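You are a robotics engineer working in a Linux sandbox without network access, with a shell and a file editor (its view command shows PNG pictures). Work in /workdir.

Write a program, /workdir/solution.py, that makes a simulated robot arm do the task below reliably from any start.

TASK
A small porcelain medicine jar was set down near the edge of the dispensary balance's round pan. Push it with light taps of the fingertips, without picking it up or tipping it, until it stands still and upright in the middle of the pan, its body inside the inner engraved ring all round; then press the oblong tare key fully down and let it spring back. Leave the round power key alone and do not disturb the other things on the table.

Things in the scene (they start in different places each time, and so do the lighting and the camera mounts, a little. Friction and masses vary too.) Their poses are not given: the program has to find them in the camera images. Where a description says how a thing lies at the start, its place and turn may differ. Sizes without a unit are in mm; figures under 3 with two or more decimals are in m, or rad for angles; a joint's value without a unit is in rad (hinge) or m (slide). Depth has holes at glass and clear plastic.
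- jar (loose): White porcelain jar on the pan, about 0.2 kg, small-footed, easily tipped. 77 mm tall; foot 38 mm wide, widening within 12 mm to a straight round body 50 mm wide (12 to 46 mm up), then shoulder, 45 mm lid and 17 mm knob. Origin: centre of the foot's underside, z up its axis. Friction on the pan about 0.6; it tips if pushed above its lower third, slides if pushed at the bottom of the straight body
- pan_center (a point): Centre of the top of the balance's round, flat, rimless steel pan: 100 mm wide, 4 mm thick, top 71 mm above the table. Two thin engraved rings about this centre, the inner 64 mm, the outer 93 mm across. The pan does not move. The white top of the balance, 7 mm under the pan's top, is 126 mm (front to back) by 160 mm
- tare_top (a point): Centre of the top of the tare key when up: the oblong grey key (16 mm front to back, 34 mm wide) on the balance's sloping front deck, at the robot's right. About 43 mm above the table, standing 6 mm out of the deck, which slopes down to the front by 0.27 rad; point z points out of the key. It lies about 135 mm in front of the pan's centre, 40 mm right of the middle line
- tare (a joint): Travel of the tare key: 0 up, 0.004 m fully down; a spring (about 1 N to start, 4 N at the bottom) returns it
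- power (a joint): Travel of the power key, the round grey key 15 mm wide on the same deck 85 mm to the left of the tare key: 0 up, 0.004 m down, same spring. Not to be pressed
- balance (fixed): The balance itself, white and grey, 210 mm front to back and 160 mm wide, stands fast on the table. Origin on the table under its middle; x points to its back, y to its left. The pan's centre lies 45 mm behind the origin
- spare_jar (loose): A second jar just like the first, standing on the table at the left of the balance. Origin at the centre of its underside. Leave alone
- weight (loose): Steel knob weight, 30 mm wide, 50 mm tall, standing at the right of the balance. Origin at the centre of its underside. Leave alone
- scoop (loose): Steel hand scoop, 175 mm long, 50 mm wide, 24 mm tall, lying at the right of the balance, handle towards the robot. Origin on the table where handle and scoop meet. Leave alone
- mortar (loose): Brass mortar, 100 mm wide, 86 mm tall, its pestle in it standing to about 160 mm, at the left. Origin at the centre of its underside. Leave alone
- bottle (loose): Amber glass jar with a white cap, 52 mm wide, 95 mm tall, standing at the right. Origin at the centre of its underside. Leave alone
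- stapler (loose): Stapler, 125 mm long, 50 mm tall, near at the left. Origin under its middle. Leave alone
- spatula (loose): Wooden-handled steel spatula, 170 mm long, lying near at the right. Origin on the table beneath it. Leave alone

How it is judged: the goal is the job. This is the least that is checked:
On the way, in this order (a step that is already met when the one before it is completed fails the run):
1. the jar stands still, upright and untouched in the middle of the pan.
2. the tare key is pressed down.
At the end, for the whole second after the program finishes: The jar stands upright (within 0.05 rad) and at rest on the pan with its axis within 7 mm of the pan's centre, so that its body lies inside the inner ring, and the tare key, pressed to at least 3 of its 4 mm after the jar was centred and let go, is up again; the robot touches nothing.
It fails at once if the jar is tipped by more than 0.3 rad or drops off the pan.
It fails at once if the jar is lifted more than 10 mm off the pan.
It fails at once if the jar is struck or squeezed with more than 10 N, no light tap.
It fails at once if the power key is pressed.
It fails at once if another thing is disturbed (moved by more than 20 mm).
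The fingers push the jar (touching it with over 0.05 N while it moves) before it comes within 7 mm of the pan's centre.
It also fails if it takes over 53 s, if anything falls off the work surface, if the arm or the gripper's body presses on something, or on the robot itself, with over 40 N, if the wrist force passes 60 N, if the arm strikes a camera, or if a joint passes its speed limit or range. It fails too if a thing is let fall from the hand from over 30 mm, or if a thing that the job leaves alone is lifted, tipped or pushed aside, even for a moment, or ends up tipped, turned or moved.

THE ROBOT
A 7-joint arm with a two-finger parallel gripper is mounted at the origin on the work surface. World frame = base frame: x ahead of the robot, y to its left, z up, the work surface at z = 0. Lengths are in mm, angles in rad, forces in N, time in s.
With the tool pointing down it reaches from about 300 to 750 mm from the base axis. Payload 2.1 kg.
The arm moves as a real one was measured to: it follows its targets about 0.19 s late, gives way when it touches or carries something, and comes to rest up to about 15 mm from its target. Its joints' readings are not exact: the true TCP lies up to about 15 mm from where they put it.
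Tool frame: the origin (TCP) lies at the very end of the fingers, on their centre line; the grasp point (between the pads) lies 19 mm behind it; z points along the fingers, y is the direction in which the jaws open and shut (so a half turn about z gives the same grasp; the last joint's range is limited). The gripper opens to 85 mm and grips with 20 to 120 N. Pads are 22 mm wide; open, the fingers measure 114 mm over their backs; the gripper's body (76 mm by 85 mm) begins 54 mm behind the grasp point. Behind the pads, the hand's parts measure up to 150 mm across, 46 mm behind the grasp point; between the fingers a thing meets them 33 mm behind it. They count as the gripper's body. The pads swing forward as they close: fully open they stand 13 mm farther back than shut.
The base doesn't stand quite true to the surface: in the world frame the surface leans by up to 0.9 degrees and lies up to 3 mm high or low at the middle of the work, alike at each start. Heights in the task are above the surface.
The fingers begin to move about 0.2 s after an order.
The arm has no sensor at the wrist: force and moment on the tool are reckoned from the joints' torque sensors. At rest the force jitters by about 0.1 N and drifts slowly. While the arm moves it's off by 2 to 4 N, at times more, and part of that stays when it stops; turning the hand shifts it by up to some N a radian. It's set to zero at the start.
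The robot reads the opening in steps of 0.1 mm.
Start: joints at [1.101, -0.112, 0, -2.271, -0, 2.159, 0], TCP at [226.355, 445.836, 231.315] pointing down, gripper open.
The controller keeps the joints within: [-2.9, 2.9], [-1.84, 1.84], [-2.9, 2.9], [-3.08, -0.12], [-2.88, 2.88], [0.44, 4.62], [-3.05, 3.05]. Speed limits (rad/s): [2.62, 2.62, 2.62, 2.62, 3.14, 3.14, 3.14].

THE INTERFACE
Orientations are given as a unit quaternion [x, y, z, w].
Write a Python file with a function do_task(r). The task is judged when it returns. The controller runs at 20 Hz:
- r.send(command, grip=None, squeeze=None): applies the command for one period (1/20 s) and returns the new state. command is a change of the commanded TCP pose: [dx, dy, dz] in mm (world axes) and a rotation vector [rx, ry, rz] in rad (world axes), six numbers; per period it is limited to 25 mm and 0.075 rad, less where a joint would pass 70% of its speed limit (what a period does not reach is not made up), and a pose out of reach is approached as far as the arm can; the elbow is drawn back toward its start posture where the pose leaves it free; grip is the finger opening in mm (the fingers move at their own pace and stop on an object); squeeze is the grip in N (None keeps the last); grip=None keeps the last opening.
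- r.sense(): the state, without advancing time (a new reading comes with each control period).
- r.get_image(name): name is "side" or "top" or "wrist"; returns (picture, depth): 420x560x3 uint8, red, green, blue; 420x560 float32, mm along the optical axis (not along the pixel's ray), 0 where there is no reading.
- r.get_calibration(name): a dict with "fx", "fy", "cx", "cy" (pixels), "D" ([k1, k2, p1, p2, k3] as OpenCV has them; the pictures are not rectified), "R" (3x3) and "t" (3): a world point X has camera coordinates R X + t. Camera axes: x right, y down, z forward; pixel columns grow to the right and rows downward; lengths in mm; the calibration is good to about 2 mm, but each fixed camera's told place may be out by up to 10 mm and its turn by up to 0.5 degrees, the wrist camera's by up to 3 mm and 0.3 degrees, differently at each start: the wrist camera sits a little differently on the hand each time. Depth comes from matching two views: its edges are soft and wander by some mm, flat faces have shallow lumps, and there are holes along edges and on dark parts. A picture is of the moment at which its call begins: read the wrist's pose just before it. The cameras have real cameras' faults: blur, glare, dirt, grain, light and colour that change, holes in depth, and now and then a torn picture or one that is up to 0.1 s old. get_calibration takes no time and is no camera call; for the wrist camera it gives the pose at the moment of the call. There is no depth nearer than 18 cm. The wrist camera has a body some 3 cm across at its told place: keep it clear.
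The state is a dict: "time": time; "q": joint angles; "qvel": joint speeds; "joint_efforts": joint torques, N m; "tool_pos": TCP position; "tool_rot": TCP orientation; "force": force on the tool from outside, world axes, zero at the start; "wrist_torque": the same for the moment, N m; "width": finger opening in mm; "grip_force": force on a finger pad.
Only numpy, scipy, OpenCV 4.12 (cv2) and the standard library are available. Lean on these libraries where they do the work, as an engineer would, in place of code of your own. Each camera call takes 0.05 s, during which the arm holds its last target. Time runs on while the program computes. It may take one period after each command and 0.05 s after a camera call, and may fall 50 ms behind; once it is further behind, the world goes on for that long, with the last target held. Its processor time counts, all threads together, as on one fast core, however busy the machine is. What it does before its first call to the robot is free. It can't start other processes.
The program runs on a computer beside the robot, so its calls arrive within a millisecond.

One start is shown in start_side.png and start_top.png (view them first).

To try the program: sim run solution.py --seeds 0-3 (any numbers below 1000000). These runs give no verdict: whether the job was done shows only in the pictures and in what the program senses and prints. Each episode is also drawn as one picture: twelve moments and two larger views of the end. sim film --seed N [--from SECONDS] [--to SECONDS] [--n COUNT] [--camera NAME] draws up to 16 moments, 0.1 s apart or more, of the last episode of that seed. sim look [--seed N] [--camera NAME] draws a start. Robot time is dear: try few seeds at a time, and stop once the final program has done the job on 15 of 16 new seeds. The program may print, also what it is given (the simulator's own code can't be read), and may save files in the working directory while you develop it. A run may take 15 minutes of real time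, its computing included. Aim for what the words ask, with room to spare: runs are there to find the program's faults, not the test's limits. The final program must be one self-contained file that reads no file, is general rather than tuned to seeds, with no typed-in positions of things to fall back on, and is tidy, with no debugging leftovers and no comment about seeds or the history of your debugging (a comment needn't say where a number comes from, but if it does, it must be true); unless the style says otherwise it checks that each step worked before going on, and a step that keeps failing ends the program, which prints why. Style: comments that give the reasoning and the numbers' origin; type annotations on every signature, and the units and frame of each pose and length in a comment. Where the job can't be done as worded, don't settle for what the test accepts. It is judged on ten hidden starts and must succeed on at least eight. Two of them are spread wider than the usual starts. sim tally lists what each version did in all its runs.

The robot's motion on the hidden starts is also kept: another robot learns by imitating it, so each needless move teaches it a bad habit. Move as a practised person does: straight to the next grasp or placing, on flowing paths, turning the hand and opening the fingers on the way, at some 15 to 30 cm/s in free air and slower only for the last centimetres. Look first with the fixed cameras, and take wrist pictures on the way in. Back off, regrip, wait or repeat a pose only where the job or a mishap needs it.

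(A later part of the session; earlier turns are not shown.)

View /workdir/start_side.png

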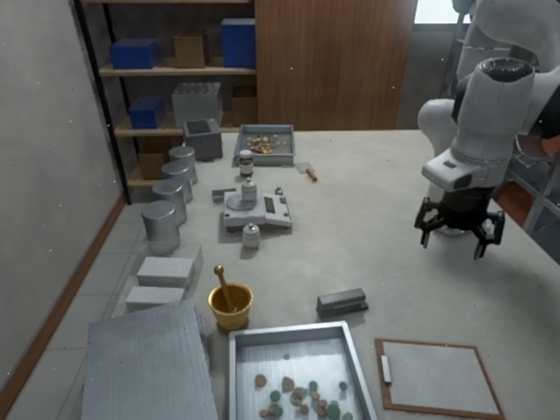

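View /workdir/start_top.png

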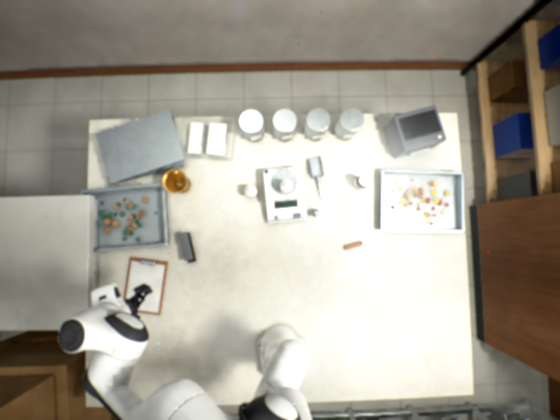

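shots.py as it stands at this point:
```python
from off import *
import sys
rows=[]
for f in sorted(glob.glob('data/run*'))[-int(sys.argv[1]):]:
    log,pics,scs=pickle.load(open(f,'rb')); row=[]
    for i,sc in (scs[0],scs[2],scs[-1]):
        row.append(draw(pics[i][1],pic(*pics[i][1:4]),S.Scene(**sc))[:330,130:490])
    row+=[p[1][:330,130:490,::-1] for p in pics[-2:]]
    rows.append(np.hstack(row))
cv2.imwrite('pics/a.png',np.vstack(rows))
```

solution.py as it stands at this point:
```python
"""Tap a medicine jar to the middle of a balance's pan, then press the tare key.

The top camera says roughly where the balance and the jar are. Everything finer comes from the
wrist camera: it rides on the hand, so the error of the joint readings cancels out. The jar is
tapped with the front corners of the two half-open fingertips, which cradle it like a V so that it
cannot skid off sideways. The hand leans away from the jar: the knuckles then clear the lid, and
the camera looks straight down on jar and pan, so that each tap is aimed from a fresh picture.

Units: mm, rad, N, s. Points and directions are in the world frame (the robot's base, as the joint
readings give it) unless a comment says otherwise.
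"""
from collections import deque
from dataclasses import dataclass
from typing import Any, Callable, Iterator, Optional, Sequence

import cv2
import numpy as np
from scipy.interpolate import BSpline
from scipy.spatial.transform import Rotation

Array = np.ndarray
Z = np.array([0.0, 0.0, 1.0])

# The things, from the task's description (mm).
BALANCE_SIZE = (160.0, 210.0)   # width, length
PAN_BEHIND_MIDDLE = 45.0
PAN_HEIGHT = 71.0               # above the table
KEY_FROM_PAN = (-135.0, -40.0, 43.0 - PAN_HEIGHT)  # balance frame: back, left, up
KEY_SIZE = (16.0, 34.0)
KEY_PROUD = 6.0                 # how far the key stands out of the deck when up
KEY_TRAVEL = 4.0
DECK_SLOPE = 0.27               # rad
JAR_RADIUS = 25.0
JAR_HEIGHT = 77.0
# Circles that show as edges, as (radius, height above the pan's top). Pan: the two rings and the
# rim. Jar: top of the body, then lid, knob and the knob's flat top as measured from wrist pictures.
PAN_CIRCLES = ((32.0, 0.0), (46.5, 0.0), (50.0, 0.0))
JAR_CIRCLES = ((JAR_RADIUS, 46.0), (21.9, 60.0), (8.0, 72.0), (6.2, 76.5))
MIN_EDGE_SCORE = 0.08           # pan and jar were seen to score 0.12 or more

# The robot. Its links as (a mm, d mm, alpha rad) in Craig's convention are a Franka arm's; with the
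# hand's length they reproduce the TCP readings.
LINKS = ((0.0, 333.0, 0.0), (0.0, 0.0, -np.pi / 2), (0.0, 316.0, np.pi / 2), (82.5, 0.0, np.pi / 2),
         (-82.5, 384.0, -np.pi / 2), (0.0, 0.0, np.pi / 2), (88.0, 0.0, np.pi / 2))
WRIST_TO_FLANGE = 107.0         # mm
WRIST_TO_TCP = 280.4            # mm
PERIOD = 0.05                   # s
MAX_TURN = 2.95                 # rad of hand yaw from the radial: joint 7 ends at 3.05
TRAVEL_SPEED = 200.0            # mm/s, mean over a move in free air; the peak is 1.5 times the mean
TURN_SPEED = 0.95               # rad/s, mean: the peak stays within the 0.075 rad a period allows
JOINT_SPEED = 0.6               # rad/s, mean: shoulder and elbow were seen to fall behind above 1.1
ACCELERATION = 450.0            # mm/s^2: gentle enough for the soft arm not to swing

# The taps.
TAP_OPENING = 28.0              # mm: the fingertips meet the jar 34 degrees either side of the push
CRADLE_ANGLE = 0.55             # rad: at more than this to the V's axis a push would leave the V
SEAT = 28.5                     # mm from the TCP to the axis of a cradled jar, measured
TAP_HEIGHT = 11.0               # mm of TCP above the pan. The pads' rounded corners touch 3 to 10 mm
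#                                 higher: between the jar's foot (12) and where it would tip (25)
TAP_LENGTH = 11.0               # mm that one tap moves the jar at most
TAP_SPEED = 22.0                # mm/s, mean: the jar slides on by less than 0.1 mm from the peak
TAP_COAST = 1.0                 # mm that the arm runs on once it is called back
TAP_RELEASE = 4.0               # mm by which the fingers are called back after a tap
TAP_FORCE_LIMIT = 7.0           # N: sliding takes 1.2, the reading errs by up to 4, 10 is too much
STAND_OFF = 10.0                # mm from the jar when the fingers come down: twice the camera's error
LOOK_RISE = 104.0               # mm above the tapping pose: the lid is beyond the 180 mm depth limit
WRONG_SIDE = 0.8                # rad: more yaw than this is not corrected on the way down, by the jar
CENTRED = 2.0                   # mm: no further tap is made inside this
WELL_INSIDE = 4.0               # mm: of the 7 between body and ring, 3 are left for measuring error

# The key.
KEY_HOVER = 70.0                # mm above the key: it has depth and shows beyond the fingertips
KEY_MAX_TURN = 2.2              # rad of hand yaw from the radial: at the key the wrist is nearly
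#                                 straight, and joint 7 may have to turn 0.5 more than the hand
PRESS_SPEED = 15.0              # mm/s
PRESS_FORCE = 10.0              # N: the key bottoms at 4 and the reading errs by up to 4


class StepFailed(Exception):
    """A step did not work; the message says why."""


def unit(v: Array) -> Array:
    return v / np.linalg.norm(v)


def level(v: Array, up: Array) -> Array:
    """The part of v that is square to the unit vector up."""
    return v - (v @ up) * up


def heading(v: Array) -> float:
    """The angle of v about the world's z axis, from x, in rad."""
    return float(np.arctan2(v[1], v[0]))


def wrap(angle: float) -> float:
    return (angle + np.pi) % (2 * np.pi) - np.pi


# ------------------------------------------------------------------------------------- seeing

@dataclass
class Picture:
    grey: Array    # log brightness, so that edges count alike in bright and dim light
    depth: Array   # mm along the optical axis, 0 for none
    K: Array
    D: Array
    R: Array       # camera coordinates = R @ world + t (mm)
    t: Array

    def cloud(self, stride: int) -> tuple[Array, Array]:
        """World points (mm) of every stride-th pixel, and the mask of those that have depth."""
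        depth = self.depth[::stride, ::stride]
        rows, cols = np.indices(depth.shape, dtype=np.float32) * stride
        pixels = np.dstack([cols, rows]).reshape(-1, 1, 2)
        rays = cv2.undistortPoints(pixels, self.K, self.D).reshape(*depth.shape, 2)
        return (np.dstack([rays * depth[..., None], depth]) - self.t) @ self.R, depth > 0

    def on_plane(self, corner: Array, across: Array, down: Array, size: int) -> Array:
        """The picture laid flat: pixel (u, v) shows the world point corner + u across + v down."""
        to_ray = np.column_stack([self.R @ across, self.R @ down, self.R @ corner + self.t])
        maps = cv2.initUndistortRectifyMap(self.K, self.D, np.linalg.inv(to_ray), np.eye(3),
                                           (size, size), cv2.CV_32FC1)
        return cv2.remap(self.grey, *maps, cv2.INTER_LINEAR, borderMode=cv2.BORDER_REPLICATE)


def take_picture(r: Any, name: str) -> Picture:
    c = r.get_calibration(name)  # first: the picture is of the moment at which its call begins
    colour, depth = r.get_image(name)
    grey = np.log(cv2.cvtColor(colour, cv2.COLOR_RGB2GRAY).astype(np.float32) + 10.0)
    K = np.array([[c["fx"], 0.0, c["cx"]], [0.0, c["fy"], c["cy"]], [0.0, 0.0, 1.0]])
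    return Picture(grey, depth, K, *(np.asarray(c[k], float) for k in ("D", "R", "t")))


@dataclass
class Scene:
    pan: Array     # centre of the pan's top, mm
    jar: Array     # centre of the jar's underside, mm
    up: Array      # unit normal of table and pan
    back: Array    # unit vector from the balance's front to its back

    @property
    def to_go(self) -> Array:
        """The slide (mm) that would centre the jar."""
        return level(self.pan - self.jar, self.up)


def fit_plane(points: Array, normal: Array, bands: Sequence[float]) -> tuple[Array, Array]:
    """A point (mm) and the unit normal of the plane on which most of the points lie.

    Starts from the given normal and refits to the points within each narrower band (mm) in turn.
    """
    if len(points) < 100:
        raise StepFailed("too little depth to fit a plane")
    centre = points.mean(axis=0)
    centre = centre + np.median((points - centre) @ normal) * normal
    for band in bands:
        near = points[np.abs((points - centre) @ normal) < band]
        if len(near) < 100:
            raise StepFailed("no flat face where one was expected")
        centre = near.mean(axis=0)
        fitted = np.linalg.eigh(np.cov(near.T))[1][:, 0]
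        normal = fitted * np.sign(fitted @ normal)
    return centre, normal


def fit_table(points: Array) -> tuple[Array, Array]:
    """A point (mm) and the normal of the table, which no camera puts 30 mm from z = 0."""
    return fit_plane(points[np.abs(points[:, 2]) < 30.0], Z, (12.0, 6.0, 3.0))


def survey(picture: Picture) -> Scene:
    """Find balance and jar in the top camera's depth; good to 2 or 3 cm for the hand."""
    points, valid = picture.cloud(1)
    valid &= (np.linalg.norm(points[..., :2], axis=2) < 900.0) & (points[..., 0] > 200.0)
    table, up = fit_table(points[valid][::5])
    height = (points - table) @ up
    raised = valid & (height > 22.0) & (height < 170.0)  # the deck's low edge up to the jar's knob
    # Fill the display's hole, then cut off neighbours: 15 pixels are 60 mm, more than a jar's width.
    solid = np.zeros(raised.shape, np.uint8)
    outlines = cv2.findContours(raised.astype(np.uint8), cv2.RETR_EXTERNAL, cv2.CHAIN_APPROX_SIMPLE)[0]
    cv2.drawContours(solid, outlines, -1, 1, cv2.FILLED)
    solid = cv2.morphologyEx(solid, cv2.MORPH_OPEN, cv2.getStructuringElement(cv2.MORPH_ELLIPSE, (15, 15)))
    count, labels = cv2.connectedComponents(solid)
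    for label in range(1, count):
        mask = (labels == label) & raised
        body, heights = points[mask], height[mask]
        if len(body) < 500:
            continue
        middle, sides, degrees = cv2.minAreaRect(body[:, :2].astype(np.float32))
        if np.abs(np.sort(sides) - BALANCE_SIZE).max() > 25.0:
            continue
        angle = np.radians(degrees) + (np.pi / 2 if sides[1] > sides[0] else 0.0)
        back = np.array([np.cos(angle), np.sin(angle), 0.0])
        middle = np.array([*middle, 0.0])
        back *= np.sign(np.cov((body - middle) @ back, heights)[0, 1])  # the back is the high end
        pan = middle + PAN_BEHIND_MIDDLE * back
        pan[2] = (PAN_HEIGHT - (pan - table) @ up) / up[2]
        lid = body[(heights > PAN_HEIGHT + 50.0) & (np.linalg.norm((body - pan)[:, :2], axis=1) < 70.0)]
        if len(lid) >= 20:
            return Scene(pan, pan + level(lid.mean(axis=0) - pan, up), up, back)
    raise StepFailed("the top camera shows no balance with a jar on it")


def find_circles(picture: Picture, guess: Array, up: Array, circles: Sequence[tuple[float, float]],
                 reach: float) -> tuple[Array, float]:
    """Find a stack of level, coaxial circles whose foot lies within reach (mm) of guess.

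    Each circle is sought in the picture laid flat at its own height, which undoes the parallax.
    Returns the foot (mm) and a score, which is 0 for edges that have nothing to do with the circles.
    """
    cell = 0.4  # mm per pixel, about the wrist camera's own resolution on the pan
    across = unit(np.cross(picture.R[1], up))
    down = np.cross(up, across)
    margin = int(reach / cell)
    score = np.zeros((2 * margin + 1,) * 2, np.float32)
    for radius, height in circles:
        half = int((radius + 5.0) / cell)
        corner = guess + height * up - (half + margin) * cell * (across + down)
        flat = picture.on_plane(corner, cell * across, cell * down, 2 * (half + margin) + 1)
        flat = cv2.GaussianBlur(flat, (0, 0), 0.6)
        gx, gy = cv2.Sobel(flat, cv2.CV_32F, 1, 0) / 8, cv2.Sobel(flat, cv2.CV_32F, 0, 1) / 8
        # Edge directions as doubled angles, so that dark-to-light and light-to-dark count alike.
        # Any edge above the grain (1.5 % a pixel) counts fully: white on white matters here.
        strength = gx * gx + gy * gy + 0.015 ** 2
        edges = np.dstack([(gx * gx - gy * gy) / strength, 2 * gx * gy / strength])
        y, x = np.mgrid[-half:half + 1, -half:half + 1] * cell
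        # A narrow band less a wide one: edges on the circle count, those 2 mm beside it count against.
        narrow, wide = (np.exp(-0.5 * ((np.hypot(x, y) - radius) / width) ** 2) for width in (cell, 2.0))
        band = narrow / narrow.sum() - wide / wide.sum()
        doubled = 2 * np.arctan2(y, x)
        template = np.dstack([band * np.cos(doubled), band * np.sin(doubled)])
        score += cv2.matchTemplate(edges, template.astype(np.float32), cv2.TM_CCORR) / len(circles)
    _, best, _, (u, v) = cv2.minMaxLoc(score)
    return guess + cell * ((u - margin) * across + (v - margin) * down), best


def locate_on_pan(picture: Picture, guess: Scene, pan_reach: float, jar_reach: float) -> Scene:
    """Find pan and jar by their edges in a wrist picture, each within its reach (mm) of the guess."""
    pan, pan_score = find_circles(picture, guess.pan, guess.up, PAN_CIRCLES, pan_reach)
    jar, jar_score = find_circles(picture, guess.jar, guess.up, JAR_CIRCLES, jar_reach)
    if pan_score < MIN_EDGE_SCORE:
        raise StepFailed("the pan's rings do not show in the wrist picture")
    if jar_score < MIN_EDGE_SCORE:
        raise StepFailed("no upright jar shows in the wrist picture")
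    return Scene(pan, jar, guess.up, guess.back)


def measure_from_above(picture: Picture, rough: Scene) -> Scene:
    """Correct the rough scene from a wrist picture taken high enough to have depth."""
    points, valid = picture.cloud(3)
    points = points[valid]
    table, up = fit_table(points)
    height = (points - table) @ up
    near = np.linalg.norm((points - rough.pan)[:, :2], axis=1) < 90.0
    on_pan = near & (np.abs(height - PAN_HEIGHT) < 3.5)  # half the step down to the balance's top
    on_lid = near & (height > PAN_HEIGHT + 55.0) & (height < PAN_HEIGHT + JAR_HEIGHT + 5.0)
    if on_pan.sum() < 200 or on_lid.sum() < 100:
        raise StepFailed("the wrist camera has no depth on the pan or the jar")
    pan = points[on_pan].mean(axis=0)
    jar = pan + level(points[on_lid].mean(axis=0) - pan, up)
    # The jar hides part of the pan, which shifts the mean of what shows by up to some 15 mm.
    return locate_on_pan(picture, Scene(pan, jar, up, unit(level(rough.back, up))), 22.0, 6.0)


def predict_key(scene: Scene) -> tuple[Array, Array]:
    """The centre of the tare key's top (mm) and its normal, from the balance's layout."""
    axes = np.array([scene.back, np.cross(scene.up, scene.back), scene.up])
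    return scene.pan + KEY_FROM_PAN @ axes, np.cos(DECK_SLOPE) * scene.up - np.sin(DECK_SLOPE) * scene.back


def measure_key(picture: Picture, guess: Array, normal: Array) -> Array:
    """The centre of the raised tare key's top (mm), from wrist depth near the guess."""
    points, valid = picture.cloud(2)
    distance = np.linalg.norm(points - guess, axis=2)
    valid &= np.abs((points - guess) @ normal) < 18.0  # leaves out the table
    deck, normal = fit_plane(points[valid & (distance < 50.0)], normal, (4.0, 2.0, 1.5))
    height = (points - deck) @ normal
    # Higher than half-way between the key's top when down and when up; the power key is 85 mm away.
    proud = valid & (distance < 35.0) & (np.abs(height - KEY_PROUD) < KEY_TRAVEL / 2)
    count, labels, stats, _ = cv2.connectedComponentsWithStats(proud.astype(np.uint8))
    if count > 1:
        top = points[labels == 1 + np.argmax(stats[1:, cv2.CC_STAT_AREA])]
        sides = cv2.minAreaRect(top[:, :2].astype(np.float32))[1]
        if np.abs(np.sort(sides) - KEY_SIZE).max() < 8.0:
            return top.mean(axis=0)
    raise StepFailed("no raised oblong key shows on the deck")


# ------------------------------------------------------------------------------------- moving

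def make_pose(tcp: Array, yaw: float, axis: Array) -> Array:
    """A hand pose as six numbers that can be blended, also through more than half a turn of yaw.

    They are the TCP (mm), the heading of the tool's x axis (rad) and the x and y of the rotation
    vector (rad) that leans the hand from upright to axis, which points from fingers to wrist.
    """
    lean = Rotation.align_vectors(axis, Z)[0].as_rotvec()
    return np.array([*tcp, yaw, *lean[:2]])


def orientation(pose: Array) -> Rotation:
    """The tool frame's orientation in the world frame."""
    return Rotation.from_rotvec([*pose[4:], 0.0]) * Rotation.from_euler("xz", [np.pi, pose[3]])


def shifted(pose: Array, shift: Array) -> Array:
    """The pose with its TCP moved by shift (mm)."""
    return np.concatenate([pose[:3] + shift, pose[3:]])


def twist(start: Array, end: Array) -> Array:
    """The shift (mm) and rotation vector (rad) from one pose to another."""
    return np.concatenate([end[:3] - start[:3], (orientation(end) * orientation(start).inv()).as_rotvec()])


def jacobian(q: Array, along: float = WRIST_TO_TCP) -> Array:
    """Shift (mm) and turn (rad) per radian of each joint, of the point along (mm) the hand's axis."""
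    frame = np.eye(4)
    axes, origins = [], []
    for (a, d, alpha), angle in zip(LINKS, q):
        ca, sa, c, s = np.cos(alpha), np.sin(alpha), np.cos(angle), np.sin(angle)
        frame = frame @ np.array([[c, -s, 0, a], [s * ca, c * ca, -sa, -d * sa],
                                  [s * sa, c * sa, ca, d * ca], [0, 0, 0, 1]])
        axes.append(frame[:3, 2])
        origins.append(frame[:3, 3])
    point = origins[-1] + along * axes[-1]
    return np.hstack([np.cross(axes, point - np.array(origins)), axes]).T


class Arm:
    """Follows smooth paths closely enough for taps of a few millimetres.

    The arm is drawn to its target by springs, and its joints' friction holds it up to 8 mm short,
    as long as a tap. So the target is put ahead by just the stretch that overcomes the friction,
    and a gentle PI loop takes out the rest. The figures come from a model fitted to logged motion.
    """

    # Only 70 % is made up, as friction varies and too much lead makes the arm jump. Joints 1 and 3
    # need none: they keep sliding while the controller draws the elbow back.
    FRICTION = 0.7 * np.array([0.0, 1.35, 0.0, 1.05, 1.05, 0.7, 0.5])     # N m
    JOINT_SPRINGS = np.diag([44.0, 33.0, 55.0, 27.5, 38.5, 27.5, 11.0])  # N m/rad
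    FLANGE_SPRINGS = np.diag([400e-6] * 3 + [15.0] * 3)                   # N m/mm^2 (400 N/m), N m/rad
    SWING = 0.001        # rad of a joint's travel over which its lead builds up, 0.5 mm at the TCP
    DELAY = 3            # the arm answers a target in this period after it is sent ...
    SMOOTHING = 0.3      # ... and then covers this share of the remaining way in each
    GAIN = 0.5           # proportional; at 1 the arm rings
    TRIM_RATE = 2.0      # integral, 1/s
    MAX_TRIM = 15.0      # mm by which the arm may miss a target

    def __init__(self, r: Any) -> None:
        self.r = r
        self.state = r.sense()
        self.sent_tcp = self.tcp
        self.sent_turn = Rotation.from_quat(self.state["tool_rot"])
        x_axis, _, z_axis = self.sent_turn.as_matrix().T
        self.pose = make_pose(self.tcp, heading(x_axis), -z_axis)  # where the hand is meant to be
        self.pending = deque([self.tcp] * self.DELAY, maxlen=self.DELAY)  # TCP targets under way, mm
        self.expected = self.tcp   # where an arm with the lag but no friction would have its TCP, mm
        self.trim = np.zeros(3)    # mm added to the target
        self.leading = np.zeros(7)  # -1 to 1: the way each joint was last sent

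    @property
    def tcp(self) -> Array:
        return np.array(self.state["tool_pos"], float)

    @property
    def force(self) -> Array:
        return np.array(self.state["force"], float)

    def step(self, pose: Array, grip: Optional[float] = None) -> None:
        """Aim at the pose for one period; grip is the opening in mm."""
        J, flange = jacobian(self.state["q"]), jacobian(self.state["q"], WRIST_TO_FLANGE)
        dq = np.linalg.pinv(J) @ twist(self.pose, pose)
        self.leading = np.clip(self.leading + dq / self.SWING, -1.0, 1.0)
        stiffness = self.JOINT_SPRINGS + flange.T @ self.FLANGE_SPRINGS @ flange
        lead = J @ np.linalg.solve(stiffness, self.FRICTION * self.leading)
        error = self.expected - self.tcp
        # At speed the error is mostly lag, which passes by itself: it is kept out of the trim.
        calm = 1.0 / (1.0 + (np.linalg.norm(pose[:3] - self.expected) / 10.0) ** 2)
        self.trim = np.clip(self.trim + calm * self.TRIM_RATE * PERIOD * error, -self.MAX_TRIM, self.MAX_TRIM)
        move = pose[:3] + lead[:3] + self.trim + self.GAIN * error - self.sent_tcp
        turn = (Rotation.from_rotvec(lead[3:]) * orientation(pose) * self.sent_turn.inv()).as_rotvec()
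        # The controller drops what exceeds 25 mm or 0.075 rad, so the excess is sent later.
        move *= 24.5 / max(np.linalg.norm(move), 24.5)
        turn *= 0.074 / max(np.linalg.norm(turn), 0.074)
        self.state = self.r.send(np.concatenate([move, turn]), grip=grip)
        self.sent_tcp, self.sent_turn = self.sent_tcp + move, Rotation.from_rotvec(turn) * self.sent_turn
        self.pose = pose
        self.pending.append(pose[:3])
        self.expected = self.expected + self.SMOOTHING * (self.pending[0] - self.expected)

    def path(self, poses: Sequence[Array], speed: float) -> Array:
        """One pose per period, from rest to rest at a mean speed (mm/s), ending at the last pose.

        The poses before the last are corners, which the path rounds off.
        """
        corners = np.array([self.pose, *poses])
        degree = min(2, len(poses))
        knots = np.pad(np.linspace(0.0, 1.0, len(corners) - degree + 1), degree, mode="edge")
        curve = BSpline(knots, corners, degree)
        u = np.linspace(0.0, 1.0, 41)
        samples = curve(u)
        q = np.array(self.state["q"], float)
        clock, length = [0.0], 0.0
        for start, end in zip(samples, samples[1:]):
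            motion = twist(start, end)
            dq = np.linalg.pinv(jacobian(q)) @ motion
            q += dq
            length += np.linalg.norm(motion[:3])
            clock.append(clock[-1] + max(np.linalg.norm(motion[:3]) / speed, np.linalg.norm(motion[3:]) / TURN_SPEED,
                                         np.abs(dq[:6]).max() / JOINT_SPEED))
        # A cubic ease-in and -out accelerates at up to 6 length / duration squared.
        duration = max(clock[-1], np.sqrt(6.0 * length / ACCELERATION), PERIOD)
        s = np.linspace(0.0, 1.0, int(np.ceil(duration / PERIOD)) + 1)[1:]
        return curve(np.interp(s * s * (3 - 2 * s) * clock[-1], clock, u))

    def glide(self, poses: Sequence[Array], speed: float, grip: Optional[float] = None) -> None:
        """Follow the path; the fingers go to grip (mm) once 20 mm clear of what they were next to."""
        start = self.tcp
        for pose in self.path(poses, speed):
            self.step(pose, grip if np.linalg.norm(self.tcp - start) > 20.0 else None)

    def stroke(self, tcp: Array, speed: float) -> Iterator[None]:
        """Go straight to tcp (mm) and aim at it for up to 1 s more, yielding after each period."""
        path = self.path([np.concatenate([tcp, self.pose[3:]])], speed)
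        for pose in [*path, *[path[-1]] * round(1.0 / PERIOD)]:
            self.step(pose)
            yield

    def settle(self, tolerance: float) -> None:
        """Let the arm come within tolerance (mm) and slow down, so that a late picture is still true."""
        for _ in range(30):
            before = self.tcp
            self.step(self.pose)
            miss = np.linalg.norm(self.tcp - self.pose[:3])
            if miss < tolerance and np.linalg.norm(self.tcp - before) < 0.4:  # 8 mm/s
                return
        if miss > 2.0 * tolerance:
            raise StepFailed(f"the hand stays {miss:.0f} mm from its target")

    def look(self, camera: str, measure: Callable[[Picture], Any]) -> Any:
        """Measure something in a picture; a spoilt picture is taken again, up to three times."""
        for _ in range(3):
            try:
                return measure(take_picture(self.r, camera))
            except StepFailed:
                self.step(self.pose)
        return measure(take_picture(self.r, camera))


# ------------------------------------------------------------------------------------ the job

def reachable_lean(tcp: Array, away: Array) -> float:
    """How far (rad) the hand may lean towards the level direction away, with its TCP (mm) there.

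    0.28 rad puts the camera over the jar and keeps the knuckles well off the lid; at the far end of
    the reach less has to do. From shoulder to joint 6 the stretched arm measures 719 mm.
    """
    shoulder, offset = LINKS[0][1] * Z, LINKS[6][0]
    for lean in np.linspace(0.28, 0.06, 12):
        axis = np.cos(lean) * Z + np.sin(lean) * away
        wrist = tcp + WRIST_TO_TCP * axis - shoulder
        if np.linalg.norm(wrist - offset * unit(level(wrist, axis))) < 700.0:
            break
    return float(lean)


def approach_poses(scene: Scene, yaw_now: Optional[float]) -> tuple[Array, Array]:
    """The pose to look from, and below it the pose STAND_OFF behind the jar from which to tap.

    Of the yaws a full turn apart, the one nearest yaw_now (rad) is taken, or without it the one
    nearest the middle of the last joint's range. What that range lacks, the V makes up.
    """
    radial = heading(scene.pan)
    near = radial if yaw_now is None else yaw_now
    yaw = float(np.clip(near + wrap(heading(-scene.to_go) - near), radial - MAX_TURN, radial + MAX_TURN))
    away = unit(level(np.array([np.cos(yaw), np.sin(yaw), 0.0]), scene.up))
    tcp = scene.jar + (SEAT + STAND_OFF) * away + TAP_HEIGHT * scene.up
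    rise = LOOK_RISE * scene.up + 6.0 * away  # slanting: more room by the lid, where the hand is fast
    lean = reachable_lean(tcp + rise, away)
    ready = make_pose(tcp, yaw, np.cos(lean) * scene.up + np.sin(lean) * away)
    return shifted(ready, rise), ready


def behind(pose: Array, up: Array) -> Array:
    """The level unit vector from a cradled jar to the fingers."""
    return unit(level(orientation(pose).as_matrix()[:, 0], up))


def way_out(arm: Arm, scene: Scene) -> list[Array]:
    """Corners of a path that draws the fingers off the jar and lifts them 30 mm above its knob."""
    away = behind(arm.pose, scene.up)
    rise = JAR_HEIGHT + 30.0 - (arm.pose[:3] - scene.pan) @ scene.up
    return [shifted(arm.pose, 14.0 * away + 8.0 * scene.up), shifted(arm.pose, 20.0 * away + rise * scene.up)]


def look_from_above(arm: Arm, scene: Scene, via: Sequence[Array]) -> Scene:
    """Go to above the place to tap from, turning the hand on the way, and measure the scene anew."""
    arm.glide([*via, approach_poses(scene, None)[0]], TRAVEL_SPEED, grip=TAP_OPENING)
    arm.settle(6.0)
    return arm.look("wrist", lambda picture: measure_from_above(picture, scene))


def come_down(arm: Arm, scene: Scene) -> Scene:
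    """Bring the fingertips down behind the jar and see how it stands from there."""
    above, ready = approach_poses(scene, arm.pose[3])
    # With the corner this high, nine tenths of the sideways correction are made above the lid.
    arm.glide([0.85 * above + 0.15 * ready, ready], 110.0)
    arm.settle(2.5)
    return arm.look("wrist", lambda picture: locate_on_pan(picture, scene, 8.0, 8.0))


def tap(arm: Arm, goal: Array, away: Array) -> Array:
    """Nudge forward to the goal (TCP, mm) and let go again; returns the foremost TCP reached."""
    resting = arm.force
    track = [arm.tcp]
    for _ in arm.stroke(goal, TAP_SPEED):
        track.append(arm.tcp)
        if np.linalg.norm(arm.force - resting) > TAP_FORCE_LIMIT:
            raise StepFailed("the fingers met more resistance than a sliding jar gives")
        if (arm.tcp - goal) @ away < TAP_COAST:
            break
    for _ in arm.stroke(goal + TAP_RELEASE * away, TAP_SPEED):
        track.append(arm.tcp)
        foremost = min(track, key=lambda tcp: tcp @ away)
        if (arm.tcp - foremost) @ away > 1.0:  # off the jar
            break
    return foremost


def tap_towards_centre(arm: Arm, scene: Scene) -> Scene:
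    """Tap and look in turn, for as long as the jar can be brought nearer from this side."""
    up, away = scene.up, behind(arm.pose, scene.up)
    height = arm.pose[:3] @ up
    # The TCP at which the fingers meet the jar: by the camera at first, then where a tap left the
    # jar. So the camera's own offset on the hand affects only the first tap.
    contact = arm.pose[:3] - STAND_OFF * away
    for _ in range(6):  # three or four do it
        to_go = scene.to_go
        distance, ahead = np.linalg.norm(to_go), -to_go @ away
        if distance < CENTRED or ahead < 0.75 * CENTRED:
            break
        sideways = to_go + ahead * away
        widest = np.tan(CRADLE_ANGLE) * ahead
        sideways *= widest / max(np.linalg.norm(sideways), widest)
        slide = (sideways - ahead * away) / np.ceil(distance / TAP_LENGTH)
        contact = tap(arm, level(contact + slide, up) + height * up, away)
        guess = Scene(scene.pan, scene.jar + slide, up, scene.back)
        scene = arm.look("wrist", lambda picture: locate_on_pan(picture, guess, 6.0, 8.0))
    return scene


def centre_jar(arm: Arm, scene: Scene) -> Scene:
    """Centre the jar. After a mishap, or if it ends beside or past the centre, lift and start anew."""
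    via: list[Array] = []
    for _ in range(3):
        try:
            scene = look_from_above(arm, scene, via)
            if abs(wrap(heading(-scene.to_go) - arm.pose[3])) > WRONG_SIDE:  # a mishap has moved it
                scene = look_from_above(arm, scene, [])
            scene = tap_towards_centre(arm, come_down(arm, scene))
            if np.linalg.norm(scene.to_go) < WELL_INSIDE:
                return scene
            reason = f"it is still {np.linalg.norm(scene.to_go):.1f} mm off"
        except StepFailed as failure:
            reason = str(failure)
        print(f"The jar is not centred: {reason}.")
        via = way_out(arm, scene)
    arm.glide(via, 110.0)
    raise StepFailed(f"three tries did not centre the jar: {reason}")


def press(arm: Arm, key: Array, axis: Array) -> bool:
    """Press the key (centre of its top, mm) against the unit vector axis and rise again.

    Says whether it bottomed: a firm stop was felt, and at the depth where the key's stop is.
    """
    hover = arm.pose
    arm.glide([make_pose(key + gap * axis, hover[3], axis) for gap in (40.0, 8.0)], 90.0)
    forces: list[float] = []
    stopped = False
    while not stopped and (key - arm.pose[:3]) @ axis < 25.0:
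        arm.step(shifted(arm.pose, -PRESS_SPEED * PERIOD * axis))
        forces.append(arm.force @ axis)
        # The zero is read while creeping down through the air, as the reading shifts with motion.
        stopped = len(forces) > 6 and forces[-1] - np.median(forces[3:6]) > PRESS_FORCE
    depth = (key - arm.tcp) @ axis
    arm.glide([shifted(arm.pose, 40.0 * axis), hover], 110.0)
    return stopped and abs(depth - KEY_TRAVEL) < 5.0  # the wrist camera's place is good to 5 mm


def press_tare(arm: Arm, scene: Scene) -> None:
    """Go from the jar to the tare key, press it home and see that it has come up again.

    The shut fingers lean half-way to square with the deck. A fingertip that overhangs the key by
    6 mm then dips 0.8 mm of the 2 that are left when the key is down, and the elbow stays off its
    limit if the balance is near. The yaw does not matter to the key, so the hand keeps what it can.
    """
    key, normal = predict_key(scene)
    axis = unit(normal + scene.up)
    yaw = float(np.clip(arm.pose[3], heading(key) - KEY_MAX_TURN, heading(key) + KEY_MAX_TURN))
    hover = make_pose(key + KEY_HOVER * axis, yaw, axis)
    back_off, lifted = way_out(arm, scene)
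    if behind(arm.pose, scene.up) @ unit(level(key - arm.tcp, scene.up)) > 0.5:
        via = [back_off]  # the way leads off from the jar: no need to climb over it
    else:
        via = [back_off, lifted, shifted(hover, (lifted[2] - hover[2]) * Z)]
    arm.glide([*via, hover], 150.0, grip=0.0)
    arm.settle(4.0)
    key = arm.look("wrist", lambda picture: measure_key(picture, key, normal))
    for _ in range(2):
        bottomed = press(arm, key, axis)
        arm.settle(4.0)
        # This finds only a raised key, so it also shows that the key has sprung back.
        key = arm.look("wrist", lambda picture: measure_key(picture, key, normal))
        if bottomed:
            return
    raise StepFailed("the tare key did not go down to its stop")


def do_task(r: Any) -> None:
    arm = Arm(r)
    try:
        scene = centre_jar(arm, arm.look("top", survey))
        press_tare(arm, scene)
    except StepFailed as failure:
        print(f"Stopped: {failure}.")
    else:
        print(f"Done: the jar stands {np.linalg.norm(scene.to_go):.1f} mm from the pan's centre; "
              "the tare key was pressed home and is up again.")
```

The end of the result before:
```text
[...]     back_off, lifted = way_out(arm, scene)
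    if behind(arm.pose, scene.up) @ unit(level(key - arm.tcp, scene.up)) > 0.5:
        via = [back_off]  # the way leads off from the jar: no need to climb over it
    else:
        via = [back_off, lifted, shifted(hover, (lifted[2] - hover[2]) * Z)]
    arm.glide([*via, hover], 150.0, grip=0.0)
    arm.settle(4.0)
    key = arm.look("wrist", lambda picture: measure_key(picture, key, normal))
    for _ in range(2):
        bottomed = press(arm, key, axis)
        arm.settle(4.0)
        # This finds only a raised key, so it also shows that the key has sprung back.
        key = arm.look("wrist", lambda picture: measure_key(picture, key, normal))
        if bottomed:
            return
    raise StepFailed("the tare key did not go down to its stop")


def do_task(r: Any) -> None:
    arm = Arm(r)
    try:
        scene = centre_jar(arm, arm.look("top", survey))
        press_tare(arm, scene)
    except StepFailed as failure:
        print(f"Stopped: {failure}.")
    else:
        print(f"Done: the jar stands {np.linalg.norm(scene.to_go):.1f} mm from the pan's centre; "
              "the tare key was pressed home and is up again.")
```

```bash
cd /workdir; python3 - <<'E'
s=open('solution.py').read()
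def rep(a,b):
    global s
    assert s.count(a)==1,(a,s.count(a)); s=s.replace(a,b)
rep('''            clock.append(clock[-1] + max(np.linalg.norm(motion[:3]) / speed, np.linalg.norm(motion[3:]) / TURN_SPEED,
                                         np.abs(dq[:6]).max() / JOINT_SPEED))''','''            clock.append(clock[-1] + max(np.linalg.norm(motion[:3]) / speed,
                                         np.linalg.norm(motion[3:]) / TURN_SPEED,
                                         np.abs(dq[:6]).max() / JOINT_SPEED))''')
rep("# proportional; at 1 the arm rings","# proportional")
rep("# integral, 1/s","# integral, 1/s; with both gains doubled the arm was seen to ring")
rep("# three or four do it","# two to four do it")
rep("# mm that one tap moves the jar at most","# mm: the longest slide that one tap aims at")
rep("# rad: more yaw than this is not corrected on the way down, by the jar","# rad: a larger turn of the hand is not made while coming down by the jar")
rep('''guess, 6.0, 8.0))
''','''guess, 6.0, 8.0))
        # A stroke longer than the camera's 5 mm of error must have reached the jar.
        if np.linalg.norm(slide) > 6.0 and np.linalg.norm(scene.to_go) > distance - 0.5:
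            raise StepFailed("a tap did not bring it nearer")
''')
rep("the jar stands {np","the jar stands about {np")
rep("def wrap(angle: float) -> float:\n","def wrap(angle: float) -> float:\n    \"\"\"The same direction as an angle between -pi and pi.\"\"\"\n")
rep("def take_picture(r: Any, name: str) -> Picture:\n","def take_picture(r: Any, name: str) -> Picture:\n    \"\"\"A picture from the named camera, with the camera's pose at that moment.\"\"\"\n")
rep("def do_task(r: Any) -> None:\n","def do_task(r: Any) -> None:\n    \"\"\"Do the whole job on the robot r and print how it ended.\"\"\"\n")
rep("    valid &= (np.linalg.norm(points[..., :2], axis=2) < 900.0)","    # Ahead of the base, and no farther than the arm's reach plus half a balance.\n    valid &= (np.linalg.norm(points[..., :2], axis=2) < 900.0)")
open('solution.py','w').write(s)
E
sim run solution.py --seeds 100-107
```

```text
seed 100: ran (18.55 s)
  peaks (forces smoothed over 0.04 s; joint_speed as a share of its limit): {'wrist_N': 14.17, 'joint_speed': 0.3}
  printed:
    Done: the jar stands about 0.9 mm from the pan's centre; the tare key was pressed home and is up again.
seed 101: ran (20.35 s)
  peaks (forces smoothed over 0.04 s; joint_speed as a share of its limit): {'wrist_N': 9.94, 'joint_speed': 0.34}
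  printed:
    Done: the jar stands about 0.6 mm from the pan's centre; the tare key was pressed home and is up again.
seed 102: ran (17.5 s)
  peaks (forces smoothed over 0.04 s; joint_speed as a share of its limit): {'wrist_N': 13.6, 'joint_speed': 0.34}
  printed:
    Done: the jar stands about 0.4 mm from the pan's centre; the tare key was pressed home and is up again.
seed 103: ran (16.45 s)
  peaks (forces smoothed over 0.04 s; joint_speed as a share of its limit): {'wrist_N': 15.42, 'joint_speed': 0.29}
  printed:
    Done: the jar stands about 2.0 mm from the pan's centre; the tare key was pressed home and is up again.
seed 104: ran (17.7 s)
  peaks (forces smoothed over 0.04 s; joint_speed as a share of its limit): {'wrist_N': 10.35, 'joint_speed': 0.34}
  printed:
    Done: the jar stands about 0.0 mm from the pan's centre; the tare key was pressed home and is up again.
seed 105: ran (17.55 s)
  peaks (forces smoothed over 0.04 s; joint_speed as a share of its limit): {'wrist_N': 10.99, 'joint_speed': 0.34}
  printed:
    Done: the jar stands about 0.6 mm from the pan's centre; the tare key was pressed home and is up again.
seed 106: ran (19.5 s)
  peaks (forces smoothed over 0.04 s; joint_speed as a share of its limit): {'wrist_N': 13.97, 'joint_speed': 0.34}
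  printed:
    Done: the jar stands about 0.9 mm from the pan's centre; the tare key was pressed home and is up again.
seed 107: ran (20.3 s)
  peaks (forces smoothed over 0.04 s; joint_speed as a share of its limit): {'wrist_N': 9.85, 'joint_speed': 0.34}
  printed:
    Done: the jar stands about 0.4 mm from the pan's centre; the tare key was pressed home and is up again.
seed 100 drawn, picture: /workdir/pics/film_54_100.png
seed 101 drawn, picture: /workdir/pics/film_54_101.png
seed 102 drawn, picture: /workdir/pics/film_54_102.png
seed 103 drawn, picture: /workdir/pics/film_54_103.png
seed 104 drawn, picture: /workdir/pics/film_54_104.png
seed 105 drawn, picture: /workdir/pics/film_54_105.png
seed 106 drawn, picture: /workdir/pics/film_54_106.png
seed 107 drawn, picture: /workdir/pics/film_54_107.png
8 run
```

```bash
cd /workdir; sim run solution.py --seeds 108-115 | grep -v drawn; python3 - <<'E'
import cv2,glob,numpy as np
fs=sorted(glob.glob('pics/film_*_1[01][0-9].png'),key=lambda f:f[-7:]);T=[]
for f in fs:
    im=cv2.imread(f);t=cv2.resize(im[775:975,740:1080],None,fx=1.4,fy=1.4,interpolation=cv2.INTER_CUBIC);cv2.putText(t,f[-7:-4],(5,20),0,.7,(0,0,255),2);T.append(t)
cv2.imwrite('pics/a.png',np.vstack([np.hstack(T[i:i+4]) for i in range(0,16,4)]))
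E
sim tally | tail -8
```

View /workdir/pics/a.png

```text
seed 108: ran (16.55 s)
  peaks (forces smoothed over 0.04 s; joint_speed as a share of its limit): {'wrist_N': 10.35, 'joint_speed': 0.27}
  printed:
    Done: the jar stands about 0.0 mm from the pan's centre; the tare key was pressed home and is up again.
seed 109: ran (17.55 s)
  peaks (forces smoothed over 0.04 s; joint_speed as a share of its limit): {'wrist_N': 10.57, 'joint_speed': 0.34}
  printed:
    Done: the jar stands about 0.9 mm from the pan's centre; the tare key was pressed home and is up again.
seed 110: ran (14.95 s)
  peaks (forces smoothed over 0.04 s; joint_speed as a share of its limit): {'wrist_N': 10.76, 'joint_speed': 0.35}
  printed:
    Done: the jar stands about 1.3 mm from the pan's centre; the tare key was pressed home and is up again.
seed 111: ran (15.75 s)
  peaks (forces smoothed over 0.04 s; joint_speed as a share of its limit): {'wrist_N': 10.52, 'joint_speed': 0.4}
  printed:
    Done: the jar stands about 0.9 mm from the pan's centre; the tare key was pressed home and is up again.
seed 112: ran (16.8 s)
  peaks (forces smoothed over 0.04 s; joint_speed as a share of its limit): {'wrist_N': 15.6, 'joint_speed': 0.33}
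  printed:
    Done: the jar stands about 0.9 mm from the pan's centre; the tare key was pressed home and is up again.
seed 113: ran (16.0 s)
  peaks (forces smoothed over 0.04 s; joint_speed as a share of its limit): {'wrist_N': 13.03, 'joint_speed': 0.35}
  printed:
    Done: the jar stands about 0.4 mm from the pan's centre; the tare key was pressed home and is up again.
seed 114: ran (19.15 s)
  peaks (forces smoothed over 0.04 s; joint_speed as a share of its limit): {'wrist_N': 10.49, 'joint_speed': 0.34}
  printed:
    Done: the jar stands about 0.6 mm from the pan's centre; the tare key was pressed home and is up again.
seed 115: ran (16.3 s)
  peaks (forces smoothed over 0.04 s; joint_speed as a share of its limit): {'wrist_N': 9.77, 'joint_speed': 0.35}
  printed:
    Done: the jar stands about 0.0 mm from the pan's centre; the tare key was pressed home and is up again.
8 run
version 2, probe0.py: 14 runs, on seeds 4-17; peak wrist force 0 N, highest fall 0 mm, largest shift of a thing to be left alone 0 mm
version 3, probe1.py: 3 runs, on seeds 0-2; peak wrist force 5 N, highest fall 0 mm, largest shift of a thing to be left alone 0 mm
version 4, dev.py: 2 runs, on seeds 1-2; peak wrist force 32 N, highest fall 0 mm, largest shift of a thing to be left alone 0 mm
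version 5, dev.py: 5 runs, on seeds 1-3; peak wrist force 14 N, highest fall 0 mm, largest shift of a thing to be left alone 0 mm
version 6, dev.py: 15 runs, on seeds 4-17; peak wrist force 16 N, highest fall 0 mm, largest shift of a thing to be left alone 0 mm
version 7, dev_lean.py: 1 runs, on seeds 15; peak wrist force 11 N, highest fall 0 mm, largest shift of a thing to be left alone 0 mm
version 8, dev_retry.py: 2 runs, on seeds 9; peak wrist force 14 N, highest fall 0 mm, largest shift of a thing to be left alone 0 mm
version 9, solution.py as it stands: 16 runs, on seeds 100-115; peak wrist force 16 N, highest fall 0 mm, largest shift of a thing to be left alone 0 mm
```

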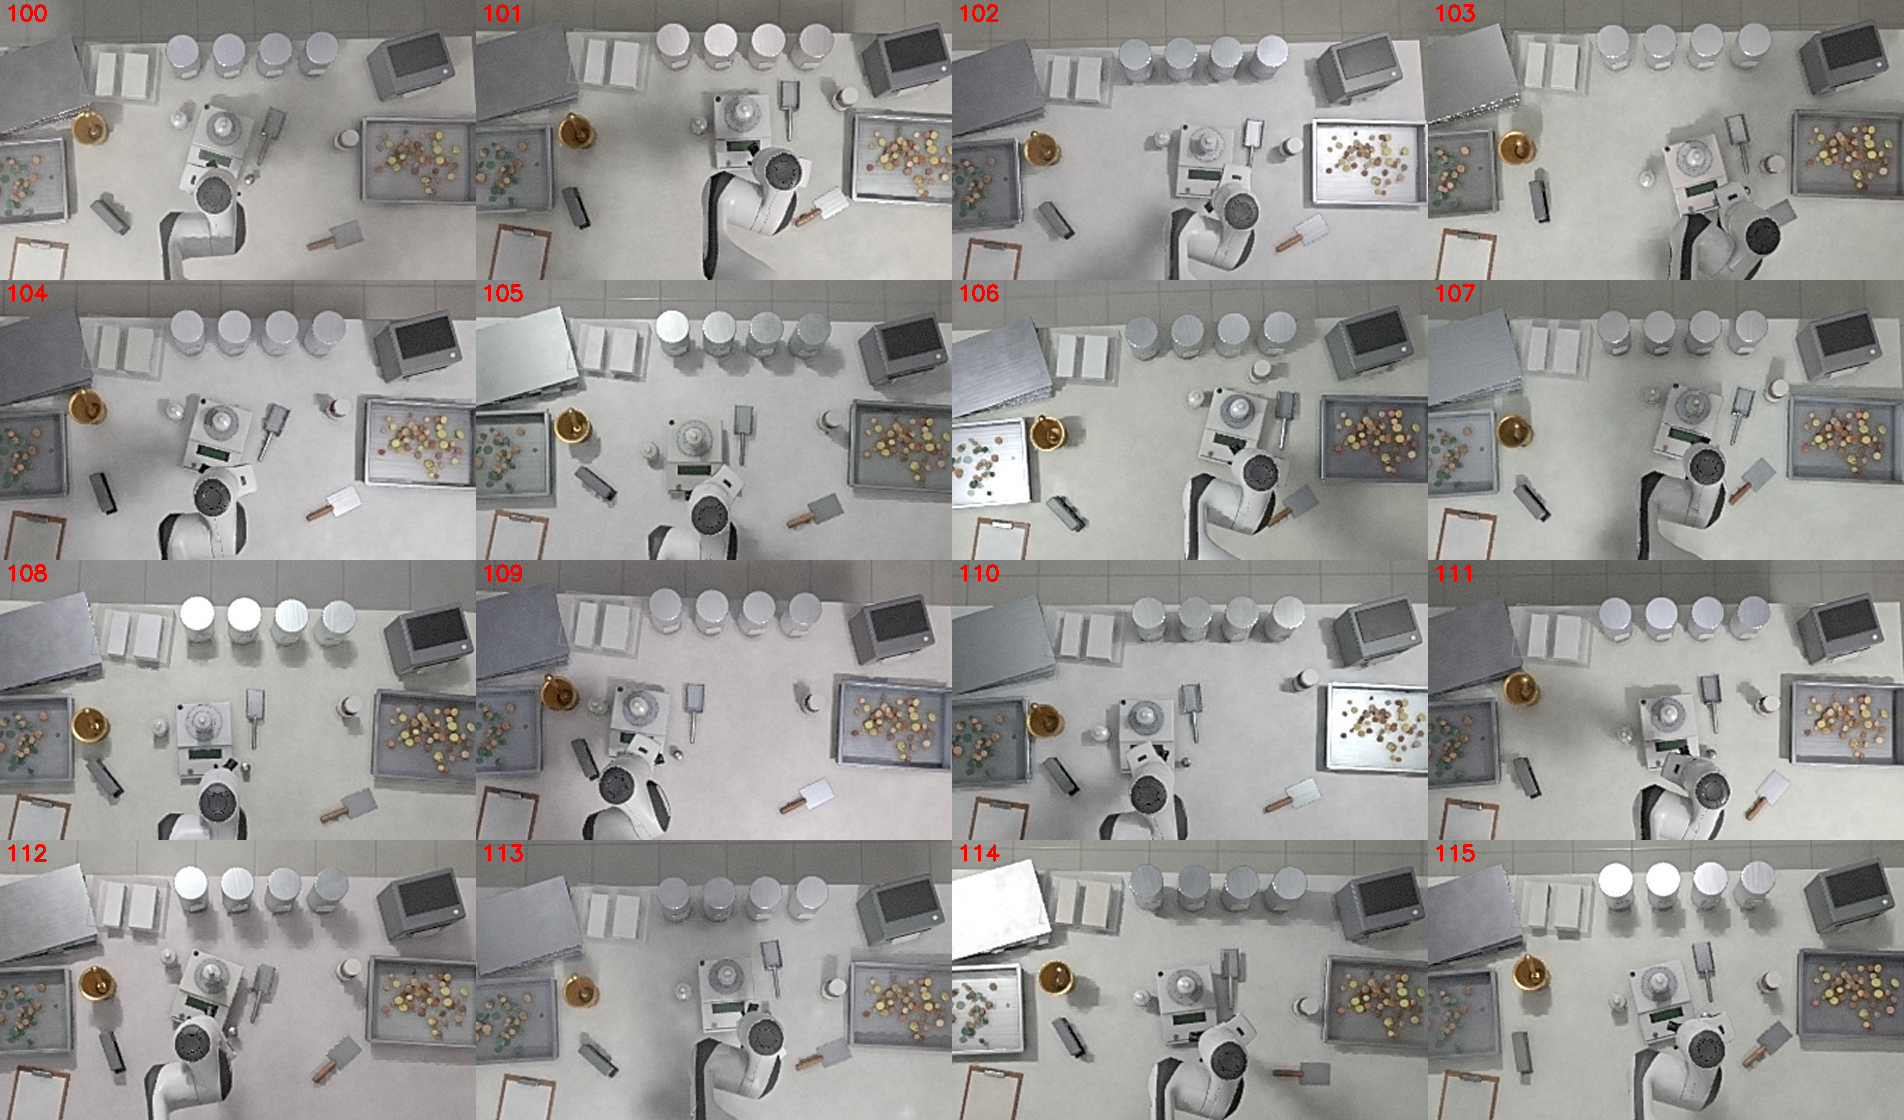

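```bash
cd /workdir; grep -n -i "dbg\|seed\|open(\|print(" solution.py; mkdir -p scratch; for f in *.py o.txt data; do [ $f = solution.py ] || mv $f scratch/; done; python3 -c "import solution"; ls; sim tally | tail -1
```

```text
576:        print(f"The jar is not centred: {reason}.")
637:        print(f"Stopped: {failure}.")
639:        print(f"Done: the jar stands about {np.linalg.norm(scene.to_go):.1f} mm from the pan's centre; "
pics
scratch
solution.py
start_side.png
start_top.png
version 9, solution.py as it stands: 16 runs, on seeds 100-115; peak wrist force 16 N, highest fall 0 mm, largest shift of a thing to be left alone 0 mm
```

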